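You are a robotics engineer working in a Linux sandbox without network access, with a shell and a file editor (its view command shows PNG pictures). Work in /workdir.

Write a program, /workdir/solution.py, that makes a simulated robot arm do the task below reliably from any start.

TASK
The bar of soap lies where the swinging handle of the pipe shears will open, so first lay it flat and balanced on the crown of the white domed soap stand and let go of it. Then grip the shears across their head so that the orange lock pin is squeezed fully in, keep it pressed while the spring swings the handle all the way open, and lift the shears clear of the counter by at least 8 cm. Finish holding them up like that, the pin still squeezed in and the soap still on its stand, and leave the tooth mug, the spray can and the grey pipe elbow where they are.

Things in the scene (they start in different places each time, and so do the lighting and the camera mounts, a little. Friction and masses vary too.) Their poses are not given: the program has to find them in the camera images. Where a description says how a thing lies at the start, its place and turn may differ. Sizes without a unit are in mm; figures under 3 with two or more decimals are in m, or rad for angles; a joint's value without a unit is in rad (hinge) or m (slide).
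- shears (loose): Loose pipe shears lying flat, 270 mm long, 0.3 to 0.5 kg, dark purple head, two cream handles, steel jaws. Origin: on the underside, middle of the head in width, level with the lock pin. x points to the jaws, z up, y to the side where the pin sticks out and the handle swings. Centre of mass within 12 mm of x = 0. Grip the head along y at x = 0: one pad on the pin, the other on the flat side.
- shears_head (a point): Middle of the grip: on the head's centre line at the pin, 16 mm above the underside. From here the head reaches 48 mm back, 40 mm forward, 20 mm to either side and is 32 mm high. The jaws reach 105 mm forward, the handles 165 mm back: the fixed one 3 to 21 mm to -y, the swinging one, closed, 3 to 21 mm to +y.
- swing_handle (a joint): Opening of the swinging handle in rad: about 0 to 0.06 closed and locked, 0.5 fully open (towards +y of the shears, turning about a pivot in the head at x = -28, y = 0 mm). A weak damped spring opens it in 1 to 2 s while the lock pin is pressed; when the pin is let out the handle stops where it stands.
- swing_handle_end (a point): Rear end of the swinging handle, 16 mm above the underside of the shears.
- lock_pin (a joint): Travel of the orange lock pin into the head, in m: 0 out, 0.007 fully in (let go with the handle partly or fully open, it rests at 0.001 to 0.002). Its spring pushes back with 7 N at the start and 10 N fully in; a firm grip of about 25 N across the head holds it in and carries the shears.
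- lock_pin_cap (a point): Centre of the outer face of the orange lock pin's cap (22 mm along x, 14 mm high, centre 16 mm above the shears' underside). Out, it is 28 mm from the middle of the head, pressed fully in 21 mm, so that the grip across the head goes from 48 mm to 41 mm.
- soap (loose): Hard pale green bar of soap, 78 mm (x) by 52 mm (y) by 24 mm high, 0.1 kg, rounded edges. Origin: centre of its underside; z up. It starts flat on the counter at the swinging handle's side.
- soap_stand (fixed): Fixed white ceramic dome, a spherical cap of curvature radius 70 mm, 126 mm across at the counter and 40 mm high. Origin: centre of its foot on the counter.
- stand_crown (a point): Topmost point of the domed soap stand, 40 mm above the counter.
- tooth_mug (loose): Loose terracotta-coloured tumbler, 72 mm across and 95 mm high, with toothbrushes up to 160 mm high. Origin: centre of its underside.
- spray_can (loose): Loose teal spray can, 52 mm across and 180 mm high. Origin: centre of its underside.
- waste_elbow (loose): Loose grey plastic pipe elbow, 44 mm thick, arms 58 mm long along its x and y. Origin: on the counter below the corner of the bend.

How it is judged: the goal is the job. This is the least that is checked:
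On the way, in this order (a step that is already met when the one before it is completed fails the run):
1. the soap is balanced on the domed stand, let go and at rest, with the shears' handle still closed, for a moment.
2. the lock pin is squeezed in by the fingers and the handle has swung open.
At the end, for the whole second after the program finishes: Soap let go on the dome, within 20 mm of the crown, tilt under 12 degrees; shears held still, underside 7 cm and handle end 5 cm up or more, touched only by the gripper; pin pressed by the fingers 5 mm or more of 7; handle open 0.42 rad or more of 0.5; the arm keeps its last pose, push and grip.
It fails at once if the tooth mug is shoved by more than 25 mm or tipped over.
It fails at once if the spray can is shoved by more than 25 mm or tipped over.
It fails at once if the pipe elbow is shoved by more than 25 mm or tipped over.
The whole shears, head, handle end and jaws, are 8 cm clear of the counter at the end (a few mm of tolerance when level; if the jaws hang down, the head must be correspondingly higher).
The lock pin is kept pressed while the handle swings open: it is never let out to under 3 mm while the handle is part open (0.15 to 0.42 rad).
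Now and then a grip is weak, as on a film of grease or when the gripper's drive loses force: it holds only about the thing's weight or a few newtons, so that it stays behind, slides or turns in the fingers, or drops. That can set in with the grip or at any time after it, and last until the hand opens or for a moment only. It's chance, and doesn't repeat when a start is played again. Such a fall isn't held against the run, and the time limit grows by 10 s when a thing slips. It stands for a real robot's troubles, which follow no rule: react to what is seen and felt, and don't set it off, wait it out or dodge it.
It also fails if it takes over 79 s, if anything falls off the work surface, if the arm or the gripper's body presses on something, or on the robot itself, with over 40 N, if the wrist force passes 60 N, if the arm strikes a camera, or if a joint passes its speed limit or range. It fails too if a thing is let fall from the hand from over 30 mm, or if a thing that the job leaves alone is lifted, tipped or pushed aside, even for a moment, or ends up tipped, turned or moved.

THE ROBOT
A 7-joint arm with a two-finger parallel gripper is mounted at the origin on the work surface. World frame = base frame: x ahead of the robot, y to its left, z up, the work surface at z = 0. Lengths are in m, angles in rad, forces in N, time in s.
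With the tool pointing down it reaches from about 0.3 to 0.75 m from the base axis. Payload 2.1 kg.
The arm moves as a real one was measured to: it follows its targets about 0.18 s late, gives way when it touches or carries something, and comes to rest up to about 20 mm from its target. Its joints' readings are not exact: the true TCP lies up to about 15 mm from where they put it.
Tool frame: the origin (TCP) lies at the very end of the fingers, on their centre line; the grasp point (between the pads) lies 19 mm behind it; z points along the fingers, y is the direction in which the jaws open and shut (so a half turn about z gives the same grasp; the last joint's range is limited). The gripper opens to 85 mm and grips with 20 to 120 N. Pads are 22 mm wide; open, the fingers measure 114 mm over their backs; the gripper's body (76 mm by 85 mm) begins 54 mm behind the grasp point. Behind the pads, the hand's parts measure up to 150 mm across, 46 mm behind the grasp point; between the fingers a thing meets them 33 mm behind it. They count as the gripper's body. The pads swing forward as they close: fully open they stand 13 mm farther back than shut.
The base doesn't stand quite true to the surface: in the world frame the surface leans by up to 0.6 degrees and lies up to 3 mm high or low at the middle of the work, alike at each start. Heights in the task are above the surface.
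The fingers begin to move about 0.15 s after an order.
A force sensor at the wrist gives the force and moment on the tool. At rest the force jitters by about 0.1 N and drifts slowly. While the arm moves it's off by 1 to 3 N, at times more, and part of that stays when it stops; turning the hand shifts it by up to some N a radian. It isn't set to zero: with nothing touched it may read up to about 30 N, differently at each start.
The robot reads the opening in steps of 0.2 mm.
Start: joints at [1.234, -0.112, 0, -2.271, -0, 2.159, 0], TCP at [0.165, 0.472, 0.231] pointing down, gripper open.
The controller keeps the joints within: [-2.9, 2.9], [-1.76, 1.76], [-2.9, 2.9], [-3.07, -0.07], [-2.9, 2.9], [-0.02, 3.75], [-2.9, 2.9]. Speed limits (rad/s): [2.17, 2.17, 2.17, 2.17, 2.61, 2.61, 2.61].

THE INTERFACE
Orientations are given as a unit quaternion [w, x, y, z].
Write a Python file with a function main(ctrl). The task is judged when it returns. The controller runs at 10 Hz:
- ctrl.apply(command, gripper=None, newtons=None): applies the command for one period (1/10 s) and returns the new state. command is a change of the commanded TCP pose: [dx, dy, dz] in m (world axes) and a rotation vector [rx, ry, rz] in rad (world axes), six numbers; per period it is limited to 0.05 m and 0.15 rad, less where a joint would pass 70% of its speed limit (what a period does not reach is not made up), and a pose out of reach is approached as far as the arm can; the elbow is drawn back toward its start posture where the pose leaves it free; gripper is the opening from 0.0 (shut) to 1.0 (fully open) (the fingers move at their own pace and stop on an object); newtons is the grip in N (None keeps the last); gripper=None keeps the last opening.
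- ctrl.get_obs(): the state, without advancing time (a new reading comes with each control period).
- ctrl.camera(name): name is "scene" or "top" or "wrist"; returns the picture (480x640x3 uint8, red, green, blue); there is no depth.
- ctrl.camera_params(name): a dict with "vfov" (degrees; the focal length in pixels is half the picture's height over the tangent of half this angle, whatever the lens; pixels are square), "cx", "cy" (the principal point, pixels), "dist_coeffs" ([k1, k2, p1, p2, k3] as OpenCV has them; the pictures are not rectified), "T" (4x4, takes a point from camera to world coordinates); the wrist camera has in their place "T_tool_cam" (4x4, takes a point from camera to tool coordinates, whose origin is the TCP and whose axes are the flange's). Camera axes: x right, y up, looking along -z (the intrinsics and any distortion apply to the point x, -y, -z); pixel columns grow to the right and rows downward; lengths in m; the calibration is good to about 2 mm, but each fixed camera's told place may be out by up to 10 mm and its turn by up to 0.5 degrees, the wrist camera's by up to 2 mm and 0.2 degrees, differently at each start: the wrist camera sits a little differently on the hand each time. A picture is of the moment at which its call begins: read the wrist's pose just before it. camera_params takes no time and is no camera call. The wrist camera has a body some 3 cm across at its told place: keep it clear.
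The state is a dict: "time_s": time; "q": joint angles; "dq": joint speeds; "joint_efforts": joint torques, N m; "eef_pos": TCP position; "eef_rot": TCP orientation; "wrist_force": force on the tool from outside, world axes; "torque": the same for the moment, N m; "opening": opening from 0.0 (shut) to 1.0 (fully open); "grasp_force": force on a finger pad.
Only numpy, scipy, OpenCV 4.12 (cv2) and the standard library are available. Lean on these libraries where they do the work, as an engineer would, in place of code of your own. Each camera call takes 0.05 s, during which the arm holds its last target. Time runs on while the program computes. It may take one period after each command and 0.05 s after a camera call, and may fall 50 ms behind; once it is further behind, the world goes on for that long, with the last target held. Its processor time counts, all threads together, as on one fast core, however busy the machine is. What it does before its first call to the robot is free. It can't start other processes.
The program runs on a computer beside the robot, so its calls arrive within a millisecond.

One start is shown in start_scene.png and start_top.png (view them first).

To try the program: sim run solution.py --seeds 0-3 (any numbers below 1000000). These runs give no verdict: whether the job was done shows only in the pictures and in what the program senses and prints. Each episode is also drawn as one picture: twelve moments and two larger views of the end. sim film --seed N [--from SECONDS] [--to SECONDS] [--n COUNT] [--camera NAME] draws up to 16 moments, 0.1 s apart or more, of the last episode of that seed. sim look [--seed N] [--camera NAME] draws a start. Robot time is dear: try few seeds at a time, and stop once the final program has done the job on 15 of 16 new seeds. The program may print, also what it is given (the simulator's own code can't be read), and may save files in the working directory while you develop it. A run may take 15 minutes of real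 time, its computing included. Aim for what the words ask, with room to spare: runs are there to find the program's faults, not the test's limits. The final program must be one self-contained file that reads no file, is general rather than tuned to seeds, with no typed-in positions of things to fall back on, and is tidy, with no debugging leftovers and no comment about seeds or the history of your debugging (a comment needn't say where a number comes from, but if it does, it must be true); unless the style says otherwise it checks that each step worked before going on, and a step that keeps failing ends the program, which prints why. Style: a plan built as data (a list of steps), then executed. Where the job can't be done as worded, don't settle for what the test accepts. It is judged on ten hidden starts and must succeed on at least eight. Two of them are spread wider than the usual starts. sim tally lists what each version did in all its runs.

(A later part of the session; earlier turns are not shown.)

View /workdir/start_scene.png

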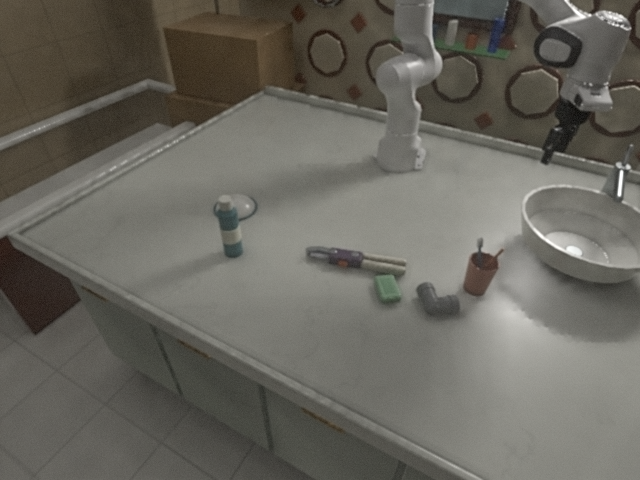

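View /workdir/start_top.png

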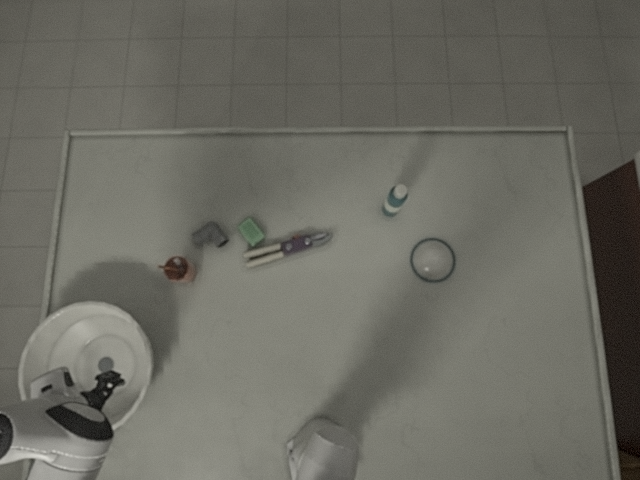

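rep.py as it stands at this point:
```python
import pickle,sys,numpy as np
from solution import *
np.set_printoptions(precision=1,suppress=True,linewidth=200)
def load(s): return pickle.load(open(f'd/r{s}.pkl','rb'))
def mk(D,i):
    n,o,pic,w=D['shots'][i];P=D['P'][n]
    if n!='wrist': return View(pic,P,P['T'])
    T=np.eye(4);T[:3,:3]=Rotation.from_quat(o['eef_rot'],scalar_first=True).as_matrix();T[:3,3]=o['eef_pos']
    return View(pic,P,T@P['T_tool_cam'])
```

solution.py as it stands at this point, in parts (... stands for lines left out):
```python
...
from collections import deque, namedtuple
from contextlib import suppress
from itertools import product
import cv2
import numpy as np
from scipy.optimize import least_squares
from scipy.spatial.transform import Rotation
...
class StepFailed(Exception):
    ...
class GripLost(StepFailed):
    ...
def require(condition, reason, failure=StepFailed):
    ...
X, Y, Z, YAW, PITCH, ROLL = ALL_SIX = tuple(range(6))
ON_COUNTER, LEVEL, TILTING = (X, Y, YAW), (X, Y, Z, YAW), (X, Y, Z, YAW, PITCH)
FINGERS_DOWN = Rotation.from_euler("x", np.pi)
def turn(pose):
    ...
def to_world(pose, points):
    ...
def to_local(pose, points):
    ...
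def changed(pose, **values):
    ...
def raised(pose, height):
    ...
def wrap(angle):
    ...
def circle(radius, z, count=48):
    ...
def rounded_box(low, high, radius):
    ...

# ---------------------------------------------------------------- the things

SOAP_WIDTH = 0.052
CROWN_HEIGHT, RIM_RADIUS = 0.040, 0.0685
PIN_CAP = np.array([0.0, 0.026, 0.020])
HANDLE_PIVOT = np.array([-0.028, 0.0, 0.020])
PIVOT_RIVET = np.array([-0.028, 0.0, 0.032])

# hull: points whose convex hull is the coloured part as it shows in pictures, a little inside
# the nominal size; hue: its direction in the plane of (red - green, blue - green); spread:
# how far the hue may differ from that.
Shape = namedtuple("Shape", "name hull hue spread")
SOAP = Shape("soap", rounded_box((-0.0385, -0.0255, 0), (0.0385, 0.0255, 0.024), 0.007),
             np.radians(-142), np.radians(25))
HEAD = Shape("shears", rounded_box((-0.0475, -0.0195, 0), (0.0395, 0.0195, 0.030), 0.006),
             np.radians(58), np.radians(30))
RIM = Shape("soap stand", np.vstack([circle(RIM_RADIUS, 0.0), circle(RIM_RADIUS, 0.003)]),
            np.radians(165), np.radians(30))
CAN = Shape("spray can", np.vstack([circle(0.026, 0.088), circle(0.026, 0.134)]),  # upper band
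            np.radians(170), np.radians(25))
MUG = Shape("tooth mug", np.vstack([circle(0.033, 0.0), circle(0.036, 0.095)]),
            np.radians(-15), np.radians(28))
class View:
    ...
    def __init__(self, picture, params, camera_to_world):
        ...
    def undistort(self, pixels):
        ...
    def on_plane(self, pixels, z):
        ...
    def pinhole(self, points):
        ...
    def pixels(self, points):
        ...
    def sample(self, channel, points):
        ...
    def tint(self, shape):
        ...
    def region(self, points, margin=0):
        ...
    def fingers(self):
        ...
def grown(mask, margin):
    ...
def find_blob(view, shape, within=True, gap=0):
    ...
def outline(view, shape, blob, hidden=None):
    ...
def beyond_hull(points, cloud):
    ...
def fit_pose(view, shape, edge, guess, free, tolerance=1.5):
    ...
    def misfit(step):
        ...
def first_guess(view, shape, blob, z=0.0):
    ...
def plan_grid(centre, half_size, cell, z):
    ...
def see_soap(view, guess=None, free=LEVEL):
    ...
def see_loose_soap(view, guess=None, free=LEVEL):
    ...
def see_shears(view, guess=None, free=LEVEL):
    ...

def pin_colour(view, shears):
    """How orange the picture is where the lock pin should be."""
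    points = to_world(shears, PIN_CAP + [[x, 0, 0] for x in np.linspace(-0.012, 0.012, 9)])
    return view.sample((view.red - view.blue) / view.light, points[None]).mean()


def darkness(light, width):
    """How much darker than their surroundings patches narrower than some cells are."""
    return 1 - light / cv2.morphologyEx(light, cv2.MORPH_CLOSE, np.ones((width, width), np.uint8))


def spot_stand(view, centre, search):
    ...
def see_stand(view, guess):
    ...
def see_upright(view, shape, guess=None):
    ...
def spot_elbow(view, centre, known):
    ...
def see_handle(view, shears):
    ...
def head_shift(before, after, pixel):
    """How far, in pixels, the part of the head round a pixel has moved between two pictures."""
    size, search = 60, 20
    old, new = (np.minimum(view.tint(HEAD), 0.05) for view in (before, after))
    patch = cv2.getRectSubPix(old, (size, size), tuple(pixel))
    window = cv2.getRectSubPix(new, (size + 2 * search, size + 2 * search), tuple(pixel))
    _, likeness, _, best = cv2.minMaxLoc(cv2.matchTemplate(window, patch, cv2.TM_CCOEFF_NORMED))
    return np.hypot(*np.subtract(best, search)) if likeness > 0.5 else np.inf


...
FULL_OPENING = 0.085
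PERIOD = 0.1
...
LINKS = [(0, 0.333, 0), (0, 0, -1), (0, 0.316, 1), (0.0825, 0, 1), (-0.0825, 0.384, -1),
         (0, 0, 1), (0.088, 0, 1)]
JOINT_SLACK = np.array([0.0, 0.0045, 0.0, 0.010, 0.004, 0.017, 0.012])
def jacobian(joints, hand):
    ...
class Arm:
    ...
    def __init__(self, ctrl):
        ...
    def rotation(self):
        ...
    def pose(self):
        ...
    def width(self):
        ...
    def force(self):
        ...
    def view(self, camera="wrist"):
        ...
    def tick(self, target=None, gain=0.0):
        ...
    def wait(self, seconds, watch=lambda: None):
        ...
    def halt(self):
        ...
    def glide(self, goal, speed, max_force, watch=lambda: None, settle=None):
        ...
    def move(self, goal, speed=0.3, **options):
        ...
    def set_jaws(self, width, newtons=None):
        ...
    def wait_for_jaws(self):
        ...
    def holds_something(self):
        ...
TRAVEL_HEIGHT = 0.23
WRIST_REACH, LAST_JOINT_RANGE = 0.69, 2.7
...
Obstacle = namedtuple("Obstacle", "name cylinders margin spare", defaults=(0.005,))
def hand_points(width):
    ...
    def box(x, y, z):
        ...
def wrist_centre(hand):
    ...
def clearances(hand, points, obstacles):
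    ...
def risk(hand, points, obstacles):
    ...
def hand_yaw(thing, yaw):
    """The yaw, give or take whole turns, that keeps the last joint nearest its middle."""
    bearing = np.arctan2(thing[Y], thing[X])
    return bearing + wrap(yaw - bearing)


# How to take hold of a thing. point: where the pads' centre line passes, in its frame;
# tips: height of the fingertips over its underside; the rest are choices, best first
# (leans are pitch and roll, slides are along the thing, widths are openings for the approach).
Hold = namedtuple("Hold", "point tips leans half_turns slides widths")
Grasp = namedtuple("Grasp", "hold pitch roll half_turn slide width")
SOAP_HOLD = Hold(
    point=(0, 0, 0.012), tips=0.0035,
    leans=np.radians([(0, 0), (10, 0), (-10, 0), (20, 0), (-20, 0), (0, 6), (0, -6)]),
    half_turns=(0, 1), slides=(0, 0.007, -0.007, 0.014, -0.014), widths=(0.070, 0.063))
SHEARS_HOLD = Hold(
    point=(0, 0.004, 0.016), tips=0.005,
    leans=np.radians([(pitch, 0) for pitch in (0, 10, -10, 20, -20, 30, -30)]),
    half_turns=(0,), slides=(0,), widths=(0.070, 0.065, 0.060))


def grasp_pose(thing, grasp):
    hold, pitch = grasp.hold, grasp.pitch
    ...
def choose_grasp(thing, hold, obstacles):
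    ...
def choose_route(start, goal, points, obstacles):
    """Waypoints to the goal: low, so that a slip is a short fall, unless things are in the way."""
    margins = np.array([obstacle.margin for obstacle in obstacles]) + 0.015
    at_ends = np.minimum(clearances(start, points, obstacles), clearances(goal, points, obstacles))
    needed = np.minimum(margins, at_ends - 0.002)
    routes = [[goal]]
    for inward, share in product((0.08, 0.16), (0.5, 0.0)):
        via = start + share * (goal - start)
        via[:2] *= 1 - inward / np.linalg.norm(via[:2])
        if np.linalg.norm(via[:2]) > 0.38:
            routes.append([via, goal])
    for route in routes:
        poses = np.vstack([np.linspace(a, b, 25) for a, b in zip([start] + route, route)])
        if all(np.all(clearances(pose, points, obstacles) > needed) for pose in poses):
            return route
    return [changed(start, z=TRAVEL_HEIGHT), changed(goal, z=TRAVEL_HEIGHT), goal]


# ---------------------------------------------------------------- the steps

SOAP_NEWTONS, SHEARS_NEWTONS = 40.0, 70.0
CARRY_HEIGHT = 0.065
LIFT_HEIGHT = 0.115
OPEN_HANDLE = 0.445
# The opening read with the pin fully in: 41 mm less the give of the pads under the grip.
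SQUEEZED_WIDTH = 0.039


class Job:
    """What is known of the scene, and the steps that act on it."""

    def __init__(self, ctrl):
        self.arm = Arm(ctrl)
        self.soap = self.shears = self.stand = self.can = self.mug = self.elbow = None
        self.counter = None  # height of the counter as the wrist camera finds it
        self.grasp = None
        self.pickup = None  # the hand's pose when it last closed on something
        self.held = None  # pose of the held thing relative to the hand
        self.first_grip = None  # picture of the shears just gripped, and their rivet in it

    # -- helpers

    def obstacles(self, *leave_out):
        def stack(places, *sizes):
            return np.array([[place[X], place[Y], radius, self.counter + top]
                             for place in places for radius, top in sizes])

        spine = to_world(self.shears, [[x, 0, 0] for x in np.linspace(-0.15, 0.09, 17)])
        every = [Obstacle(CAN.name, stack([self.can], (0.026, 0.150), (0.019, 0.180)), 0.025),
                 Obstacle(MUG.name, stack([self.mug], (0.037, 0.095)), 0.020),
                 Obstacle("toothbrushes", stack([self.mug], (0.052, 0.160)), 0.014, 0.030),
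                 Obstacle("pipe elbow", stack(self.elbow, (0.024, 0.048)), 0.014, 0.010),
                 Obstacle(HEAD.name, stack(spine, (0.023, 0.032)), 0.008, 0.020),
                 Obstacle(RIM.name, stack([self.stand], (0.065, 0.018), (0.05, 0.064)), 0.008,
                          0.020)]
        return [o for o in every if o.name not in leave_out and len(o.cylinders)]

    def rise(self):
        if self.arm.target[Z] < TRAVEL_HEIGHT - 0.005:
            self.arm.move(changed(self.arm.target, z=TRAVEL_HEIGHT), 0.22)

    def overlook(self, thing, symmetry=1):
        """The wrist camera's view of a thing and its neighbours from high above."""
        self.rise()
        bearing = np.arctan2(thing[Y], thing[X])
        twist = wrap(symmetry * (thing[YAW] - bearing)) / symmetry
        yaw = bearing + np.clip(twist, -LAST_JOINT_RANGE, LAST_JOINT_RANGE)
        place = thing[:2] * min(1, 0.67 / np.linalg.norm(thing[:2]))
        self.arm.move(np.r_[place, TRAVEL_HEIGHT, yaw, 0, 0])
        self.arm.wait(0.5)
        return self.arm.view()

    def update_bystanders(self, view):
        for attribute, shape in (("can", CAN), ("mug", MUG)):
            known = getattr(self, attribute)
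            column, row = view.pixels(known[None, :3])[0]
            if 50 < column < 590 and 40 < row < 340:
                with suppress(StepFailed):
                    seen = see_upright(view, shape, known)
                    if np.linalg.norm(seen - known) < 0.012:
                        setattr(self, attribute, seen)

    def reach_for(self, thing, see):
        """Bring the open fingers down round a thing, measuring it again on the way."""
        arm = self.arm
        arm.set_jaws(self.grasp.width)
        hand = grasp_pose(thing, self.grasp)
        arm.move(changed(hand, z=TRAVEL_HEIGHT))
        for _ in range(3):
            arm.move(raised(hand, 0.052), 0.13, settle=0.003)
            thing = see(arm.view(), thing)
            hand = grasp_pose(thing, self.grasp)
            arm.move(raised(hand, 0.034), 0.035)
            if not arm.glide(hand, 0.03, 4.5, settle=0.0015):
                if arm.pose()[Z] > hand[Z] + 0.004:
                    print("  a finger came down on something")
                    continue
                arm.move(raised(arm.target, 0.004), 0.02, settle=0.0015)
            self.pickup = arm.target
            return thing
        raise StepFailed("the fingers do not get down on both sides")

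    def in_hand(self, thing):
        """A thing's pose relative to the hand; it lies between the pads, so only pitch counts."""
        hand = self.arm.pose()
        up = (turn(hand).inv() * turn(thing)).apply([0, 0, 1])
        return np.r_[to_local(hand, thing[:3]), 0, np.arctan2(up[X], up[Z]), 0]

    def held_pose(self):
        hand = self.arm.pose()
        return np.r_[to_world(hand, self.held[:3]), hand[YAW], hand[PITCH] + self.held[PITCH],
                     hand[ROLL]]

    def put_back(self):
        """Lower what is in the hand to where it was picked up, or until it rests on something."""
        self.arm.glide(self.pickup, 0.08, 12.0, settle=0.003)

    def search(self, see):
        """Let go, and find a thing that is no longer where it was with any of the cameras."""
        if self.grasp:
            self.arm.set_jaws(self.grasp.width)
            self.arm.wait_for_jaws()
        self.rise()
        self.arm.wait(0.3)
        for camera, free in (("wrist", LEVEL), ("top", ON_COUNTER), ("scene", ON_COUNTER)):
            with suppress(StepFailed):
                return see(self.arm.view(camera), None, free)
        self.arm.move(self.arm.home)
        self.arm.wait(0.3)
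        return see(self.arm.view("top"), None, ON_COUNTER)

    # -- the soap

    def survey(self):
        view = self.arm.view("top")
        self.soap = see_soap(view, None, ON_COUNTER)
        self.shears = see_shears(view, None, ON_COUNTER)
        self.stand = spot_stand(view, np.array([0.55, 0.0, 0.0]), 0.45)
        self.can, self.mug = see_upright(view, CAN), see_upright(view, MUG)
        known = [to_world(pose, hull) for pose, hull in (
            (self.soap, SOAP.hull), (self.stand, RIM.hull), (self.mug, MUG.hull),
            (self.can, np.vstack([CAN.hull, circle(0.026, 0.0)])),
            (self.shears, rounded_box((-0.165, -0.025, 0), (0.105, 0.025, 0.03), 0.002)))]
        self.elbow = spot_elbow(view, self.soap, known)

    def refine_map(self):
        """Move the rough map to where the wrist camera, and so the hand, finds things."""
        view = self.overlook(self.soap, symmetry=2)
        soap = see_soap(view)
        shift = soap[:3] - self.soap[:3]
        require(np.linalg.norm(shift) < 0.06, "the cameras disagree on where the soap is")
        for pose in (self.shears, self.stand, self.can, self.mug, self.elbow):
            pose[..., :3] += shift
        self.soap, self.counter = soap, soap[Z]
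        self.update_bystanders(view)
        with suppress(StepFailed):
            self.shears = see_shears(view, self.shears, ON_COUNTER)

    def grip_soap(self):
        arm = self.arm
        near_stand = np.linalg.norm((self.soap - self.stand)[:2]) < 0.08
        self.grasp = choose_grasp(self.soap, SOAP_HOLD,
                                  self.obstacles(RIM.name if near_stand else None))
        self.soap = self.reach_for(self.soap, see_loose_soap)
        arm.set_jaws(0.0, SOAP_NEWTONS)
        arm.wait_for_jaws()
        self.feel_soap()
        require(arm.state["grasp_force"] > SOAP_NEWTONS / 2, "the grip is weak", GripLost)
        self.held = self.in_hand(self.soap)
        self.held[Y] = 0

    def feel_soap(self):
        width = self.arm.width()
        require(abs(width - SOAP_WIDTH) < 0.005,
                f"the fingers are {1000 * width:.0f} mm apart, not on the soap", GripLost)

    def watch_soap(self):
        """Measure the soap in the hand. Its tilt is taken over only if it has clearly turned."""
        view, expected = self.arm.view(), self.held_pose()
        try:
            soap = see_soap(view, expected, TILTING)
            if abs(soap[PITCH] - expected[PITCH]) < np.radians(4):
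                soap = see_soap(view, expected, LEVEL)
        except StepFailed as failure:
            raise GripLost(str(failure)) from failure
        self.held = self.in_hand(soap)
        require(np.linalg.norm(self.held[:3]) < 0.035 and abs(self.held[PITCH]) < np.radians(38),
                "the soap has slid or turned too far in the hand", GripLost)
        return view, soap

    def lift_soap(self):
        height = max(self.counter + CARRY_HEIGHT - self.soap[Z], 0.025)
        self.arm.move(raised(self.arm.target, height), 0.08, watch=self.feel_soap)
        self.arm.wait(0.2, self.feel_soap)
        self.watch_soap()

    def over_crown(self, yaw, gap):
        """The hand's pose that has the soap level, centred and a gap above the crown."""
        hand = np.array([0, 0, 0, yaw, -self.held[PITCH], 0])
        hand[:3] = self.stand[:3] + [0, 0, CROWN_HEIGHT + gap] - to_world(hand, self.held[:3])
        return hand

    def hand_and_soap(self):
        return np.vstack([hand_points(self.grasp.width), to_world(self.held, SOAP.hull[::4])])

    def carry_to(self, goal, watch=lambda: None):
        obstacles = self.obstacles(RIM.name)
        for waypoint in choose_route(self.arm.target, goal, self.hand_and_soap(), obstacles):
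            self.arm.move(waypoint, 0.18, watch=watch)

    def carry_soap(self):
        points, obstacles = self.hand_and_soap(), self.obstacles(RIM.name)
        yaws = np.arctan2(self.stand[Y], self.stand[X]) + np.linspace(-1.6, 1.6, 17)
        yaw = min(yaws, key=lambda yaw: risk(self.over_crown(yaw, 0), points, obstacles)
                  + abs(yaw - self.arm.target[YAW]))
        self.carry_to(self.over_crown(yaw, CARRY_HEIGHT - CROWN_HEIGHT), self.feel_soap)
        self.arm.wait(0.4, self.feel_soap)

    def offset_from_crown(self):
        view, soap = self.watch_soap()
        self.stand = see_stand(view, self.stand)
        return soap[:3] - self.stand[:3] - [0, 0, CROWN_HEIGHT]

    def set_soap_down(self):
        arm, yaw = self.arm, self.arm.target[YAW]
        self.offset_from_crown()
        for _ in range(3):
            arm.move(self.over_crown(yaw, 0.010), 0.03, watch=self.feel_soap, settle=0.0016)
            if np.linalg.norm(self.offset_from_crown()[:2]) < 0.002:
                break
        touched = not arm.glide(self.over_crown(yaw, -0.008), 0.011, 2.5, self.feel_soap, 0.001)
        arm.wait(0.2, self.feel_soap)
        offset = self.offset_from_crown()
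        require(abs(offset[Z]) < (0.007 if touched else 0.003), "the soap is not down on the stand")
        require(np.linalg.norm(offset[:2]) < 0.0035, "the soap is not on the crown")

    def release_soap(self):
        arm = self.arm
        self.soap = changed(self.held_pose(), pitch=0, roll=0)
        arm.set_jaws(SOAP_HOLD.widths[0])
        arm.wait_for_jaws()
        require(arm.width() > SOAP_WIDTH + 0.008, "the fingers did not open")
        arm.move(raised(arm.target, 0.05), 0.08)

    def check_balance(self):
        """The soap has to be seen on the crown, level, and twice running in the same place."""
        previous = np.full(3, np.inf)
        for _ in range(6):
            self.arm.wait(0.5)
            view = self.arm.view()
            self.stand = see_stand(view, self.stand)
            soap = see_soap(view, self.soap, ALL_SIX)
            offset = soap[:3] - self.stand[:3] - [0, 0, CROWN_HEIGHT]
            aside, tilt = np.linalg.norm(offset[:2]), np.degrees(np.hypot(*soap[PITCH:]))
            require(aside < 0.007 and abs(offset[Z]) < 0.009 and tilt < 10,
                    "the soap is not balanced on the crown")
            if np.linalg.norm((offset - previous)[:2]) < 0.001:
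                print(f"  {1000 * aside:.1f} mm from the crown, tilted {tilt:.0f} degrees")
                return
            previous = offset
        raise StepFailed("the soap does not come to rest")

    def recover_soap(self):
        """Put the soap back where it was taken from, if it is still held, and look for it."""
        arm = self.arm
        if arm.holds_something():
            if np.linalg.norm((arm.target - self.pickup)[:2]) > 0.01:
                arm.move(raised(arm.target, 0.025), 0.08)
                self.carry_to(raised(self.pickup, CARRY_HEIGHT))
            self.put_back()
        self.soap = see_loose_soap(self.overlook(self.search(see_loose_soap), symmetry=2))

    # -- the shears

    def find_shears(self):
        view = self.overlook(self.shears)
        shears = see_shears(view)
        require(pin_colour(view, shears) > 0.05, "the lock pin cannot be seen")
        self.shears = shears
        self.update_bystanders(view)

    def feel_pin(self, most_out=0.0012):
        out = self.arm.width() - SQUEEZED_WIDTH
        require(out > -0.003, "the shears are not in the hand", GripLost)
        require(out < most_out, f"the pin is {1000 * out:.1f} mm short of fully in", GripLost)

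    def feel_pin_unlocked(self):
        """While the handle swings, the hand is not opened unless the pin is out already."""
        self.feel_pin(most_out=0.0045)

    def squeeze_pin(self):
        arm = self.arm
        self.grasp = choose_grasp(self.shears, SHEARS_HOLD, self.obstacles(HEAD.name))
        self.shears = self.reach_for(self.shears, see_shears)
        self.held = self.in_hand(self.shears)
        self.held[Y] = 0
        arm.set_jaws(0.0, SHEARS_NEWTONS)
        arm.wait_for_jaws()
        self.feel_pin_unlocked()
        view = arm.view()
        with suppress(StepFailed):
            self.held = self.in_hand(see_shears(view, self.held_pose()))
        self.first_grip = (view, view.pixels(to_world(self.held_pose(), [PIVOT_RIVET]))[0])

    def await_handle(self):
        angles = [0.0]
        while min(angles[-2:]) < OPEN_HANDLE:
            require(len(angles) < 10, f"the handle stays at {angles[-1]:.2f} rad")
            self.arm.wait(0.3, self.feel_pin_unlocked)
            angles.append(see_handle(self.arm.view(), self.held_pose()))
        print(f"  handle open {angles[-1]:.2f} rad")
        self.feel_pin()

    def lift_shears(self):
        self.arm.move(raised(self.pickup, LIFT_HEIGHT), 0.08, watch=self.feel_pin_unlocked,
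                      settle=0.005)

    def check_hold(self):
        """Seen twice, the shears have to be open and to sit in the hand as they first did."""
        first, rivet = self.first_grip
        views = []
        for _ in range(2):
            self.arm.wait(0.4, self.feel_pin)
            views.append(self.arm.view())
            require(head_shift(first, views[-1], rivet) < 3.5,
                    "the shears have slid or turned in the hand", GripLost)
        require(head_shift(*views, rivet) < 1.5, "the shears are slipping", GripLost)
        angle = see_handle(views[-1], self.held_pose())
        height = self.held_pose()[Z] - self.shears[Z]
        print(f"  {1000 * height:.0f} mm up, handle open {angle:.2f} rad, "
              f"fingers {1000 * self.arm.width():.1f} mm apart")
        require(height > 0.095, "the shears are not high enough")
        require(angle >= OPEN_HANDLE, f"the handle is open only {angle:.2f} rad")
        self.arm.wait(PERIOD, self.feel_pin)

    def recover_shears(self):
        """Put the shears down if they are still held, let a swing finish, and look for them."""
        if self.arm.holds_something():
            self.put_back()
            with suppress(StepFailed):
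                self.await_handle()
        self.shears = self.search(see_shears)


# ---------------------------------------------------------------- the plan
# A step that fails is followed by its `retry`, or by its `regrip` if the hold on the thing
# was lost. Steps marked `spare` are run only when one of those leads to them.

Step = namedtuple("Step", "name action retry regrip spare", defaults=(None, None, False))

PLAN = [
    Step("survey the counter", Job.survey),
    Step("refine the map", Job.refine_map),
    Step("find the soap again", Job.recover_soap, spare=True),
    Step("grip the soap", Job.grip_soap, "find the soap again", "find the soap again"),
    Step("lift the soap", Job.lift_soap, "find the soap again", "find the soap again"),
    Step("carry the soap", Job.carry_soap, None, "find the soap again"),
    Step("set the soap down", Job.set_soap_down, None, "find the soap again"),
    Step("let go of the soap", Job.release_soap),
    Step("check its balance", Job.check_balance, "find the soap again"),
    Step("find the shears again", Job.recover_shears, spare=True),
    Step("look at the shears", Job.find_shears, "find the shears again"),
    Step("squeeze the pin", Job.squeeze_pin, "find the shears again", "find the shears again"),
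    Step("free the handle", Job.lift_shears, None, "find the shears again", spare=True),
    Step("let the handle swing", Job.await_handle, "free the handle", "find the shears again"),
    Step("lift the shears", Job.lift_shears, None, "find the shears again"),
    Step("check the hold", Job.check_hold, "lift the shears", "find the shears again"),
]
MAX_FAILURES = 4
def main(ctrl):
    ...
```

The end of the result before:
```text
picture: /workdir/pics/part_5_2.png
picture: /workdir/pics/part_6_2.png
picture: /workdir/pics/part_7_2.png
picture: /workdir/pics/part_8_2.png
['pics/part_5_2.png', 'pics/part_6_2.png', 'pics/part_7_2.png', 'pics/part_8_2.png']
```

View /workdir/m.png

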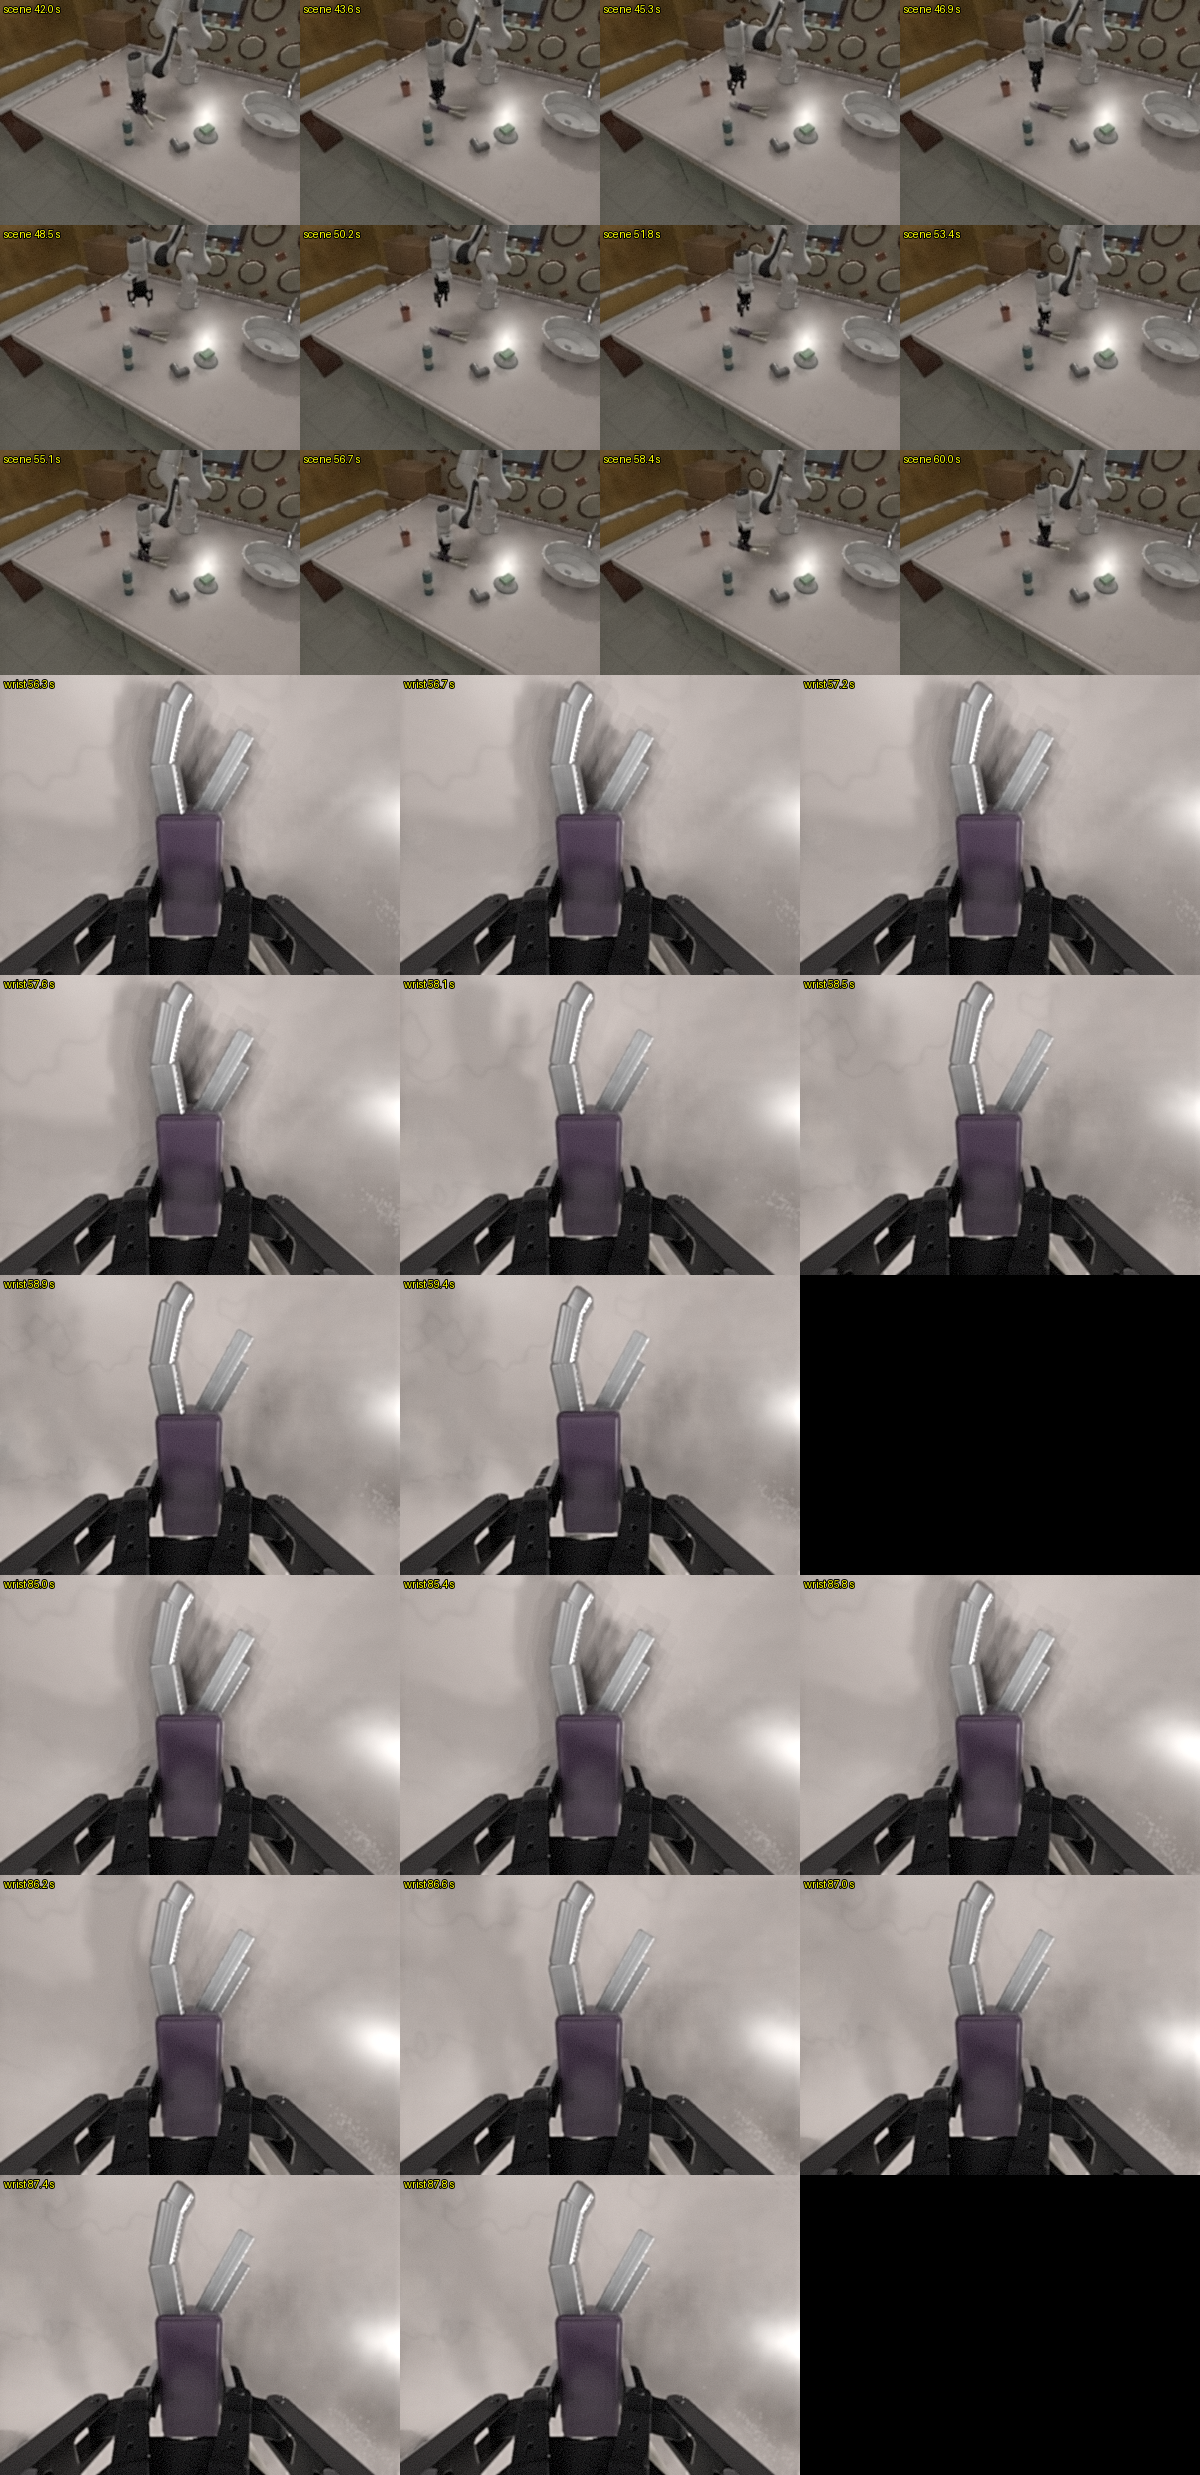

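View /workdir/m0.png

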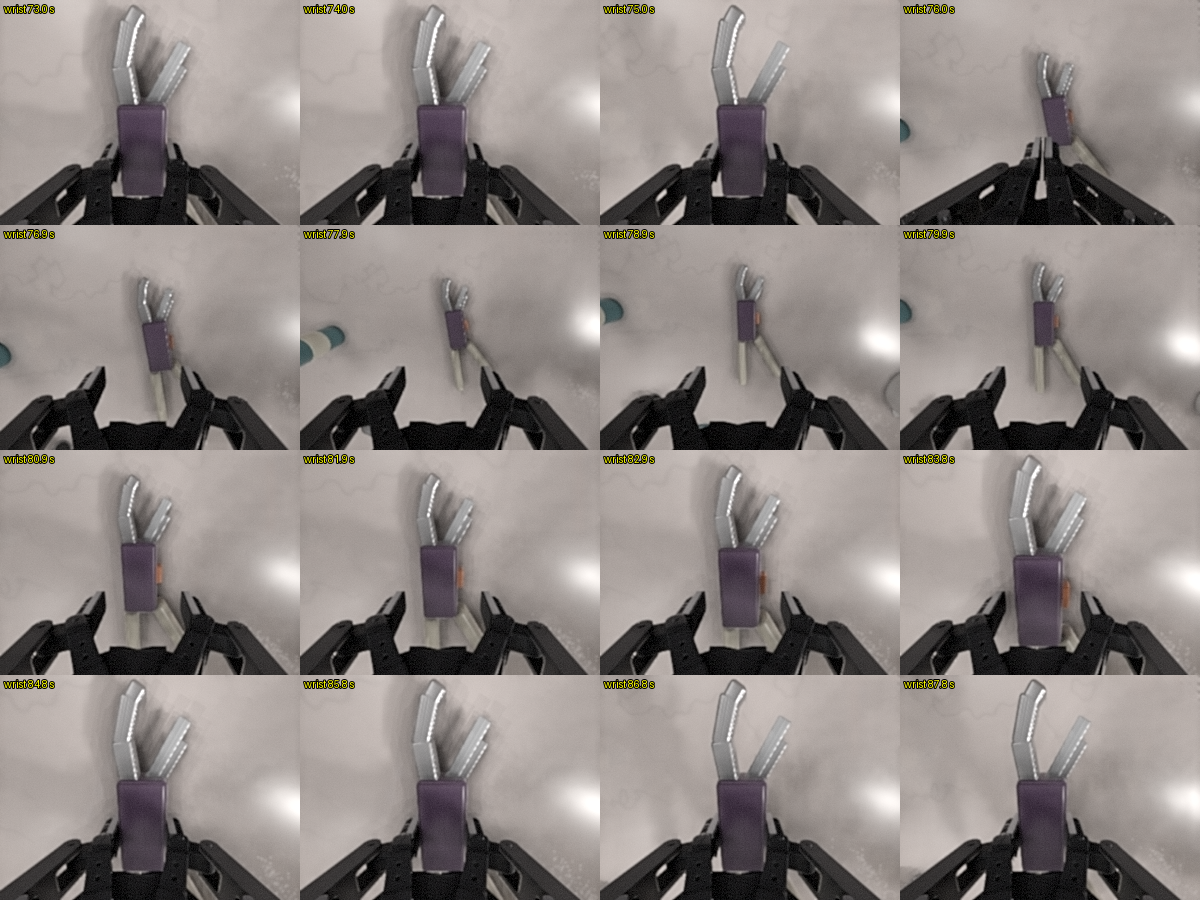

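```bash
cd /workdir; python3 - <<'E'
s=open('solution.py').read()
def rep(a,b):
    global s
    assert s.count(a)==1,(s.count(a),a)
    s=s.replace(a,b)
rep("PIVOT_RIVET = np.array([-0.028, 0.0, 0.032])","PIVOT_RIVET = np.array([-0.028, 0.0, 0.032])\nHEAD_END = np.array([-0.046, 0.0, 0.028])")
rep('''def darkness(light''','''def on_their_back(view, shears):
    """Whether the head is purple where the rivet should be, as it may be after a fall."""
    spot = to_world(shears, PIVOT_RIVET + circle(0.004, 0.0, 8))
    middle = to_world(shears, circle(0.006, 0.030, 8))
    at_rivet, in_middle = view.sample(view.tint(HEAD) / view.light, np.stack([spot, middle]))
    return at_rivet.mean() > 0.6 * in_middle.mean()


def darkness(light''')
rep('''    half_turns=(0,), slides=(0,), widths=(0.070, 0.065, 0.060))
''','''    half_turns=(0,), slides=(0,), widths=(0.070, 0.065, 0.060))
# Shears on their back are seen as turned end for end: the pin is then 8 mm from where the
# fitted head has it, and the moving jaw shows the opening in the handle's place.
UPTURNED_HOLD = SHEARS_HOLD._replace(point=(-0.008, 0.004, 0.016))
''')
rep('''        self.first_grip = None  # picture of the shears just gripped, and their rivet in it
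''','''        self.upturned = False  # the shears lie on their back
        self.first_grip = None  # picture of the shears just after the fingers closed
''')
rep('''        self.shears = shears
        self.update''','''        self.shears, self.upturned = shears, on_their_back(view, shears)
        self.update''')
rep('''        self.grasp = choose_grasp(self.shears, SHEARS_HOLD, self.obstacles(HEAD.name))''','''        hold = UPTURNED_HOLD if self.upturned else SHEARS_HOLD
        self.grasp = choose_grasp(self.shears, hold, self.obstacles(HEAD.name))''')
rep('''        view = arm.view()
        with suppress(StepFailed):
            self.held = self.in_hand(see_shears(view, self.held_pose()))
        self.first_grip = (view, view.pixels(to_world(self.held_pose(), [PIVOT_RIVET]))[0])
''','''        self.first_grip = arm.view()
        with suppress(StepFailed):
            self.held = self.in_hand(see_shears(self.first_grip, self.held_pose()))
''')
a=s.index("    def check_hold");b=s.index("        angle = see_handle(views[-1]")
s=s[:a]+'''    def check_hold(self):
        """The shears have to be open, still, and to sit in the hand nearly as they first did."""
        mark = HEAD_END if self.upturned else PIVOT_RIVET
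        pin = np.array(self.grasp.hold.point)
        marks = [mark, pin + Rotation.from_euler("y", HARMLESS_TURN).apply(mark - pin)]
        views = []
        for _ in range(2):
            self.arm.wait(0.5, self.feel_pin)
            views.append(self.arm.view())
            pixel, turned = views[-1].pixels(to_world(self.held_pose(), marks))
            allowed = max(np.linalg.norm(turned - pixel), 3.5)
            require(head_shift(self.first_grip, views[-1], pixel) < allowed,
                    "the shears have slid or turned in the hand", GripLost)
        require(head_shift(*views, pixel) < 1.2, "the shears are slipping", GripLost)
'''+s[b:]
rep("OPEN_HANDLE = 0.445\n","OPEN_HANDLE = 0.445\nHARMLESS_TURN = np.radians(6)  # the handles' ends are then still over 9 cm up\n")
rep("LIFT_HEIGHT = 0.115","LIFT_HEIGHT = 0.120")
rep("size, search = 60, 20","size, search = (96, 64), 20")
rep('''cv2.getRectSubPix(old, (size, size), tuple(pixel))''','''cv2.getRectSubPix(old, size, tuple(pixel))''')
rep("(size + 2 * search, size + 2 * search)","tuple(side + 2 * search for side in size)")
rep("size, search = (96, 64), 20","size, search = (140, 64), 20")
open('solution.py','w').write(s)
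E
python3 - <<'E'
from rep import *
import os
for s in (0,19,7,61,70,5,3):
    D=load(s);W=[x[3] for x in D['shots']];out=[]
    ov=[i for i,w in enumerate(W) if w=='overlook'][-1];v=mk(D,ov);sh=see_shears(v)
    a,b=v.sample(v.tint(HEAD)/v.light,np.stack([to_world(sh,PIVOT_RIVET+circle(.004,0,8)),to_world(sh,circle(.006,.03,8))]))
    for i,w in enumerate(W):
        if w=='reach_for' and i>8: 
            with suppress(StepFailed): sh=see_shears(mk(D,i))
        if w=='squeeze_pin': v0=mk(D,i);h=see_shears(v0,sh);px=v0.pixels(to_world(h,[PIVOT_RIVET,HEAD_END]));pin=np.array([0,0,.016]);al=np.linalg.norm(v0.pixels(to_world(h,[pin+Rotation.from_euler('y',.105).apply(PIVOT_RIVET-pin)]))[0]-px[0])
        if w=='check_hold': out.append((round(head_shift(v0,mk(D,i),px[0]),1),round(head_shift(v0,mk(D,i),px[1]),1)))
    print(s,'rivet/middle %.2f'%(a.mean()/b.mean()),'allowed %.1f'%al,[tuple(map(float,o)) for o in out])
E
```

```text
0 rivet/middle 0.00 allowed 9.1 [(0.0, 0.0), (0.0, 0.0)]
19 rivet/middle 0.00 allowed 11.0 [(13.0, 13.0), (0.0, 1.4), (0.0, 1.4)]
7 rivet/middle 0.00 allowed 3.3 [(0.0, 0.0), (0.0, 0.0)]
61 rivet/middle 0.12 allowed 8.7 [(0.0, 0.0), (0.0, 0.0)]
70 rivet/middle 0.18 allowed 8.6 [(0.0, 0.0), (0.0, 0.0)]
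5 rivet/middle 0.25 allowed 8.6 [(1.0, 0.0), (1.0, 0.0)]
3 rivet/middle 0.17 allowed 8.6 [(0.0, 1.0), (1.0, 1.0)]
```

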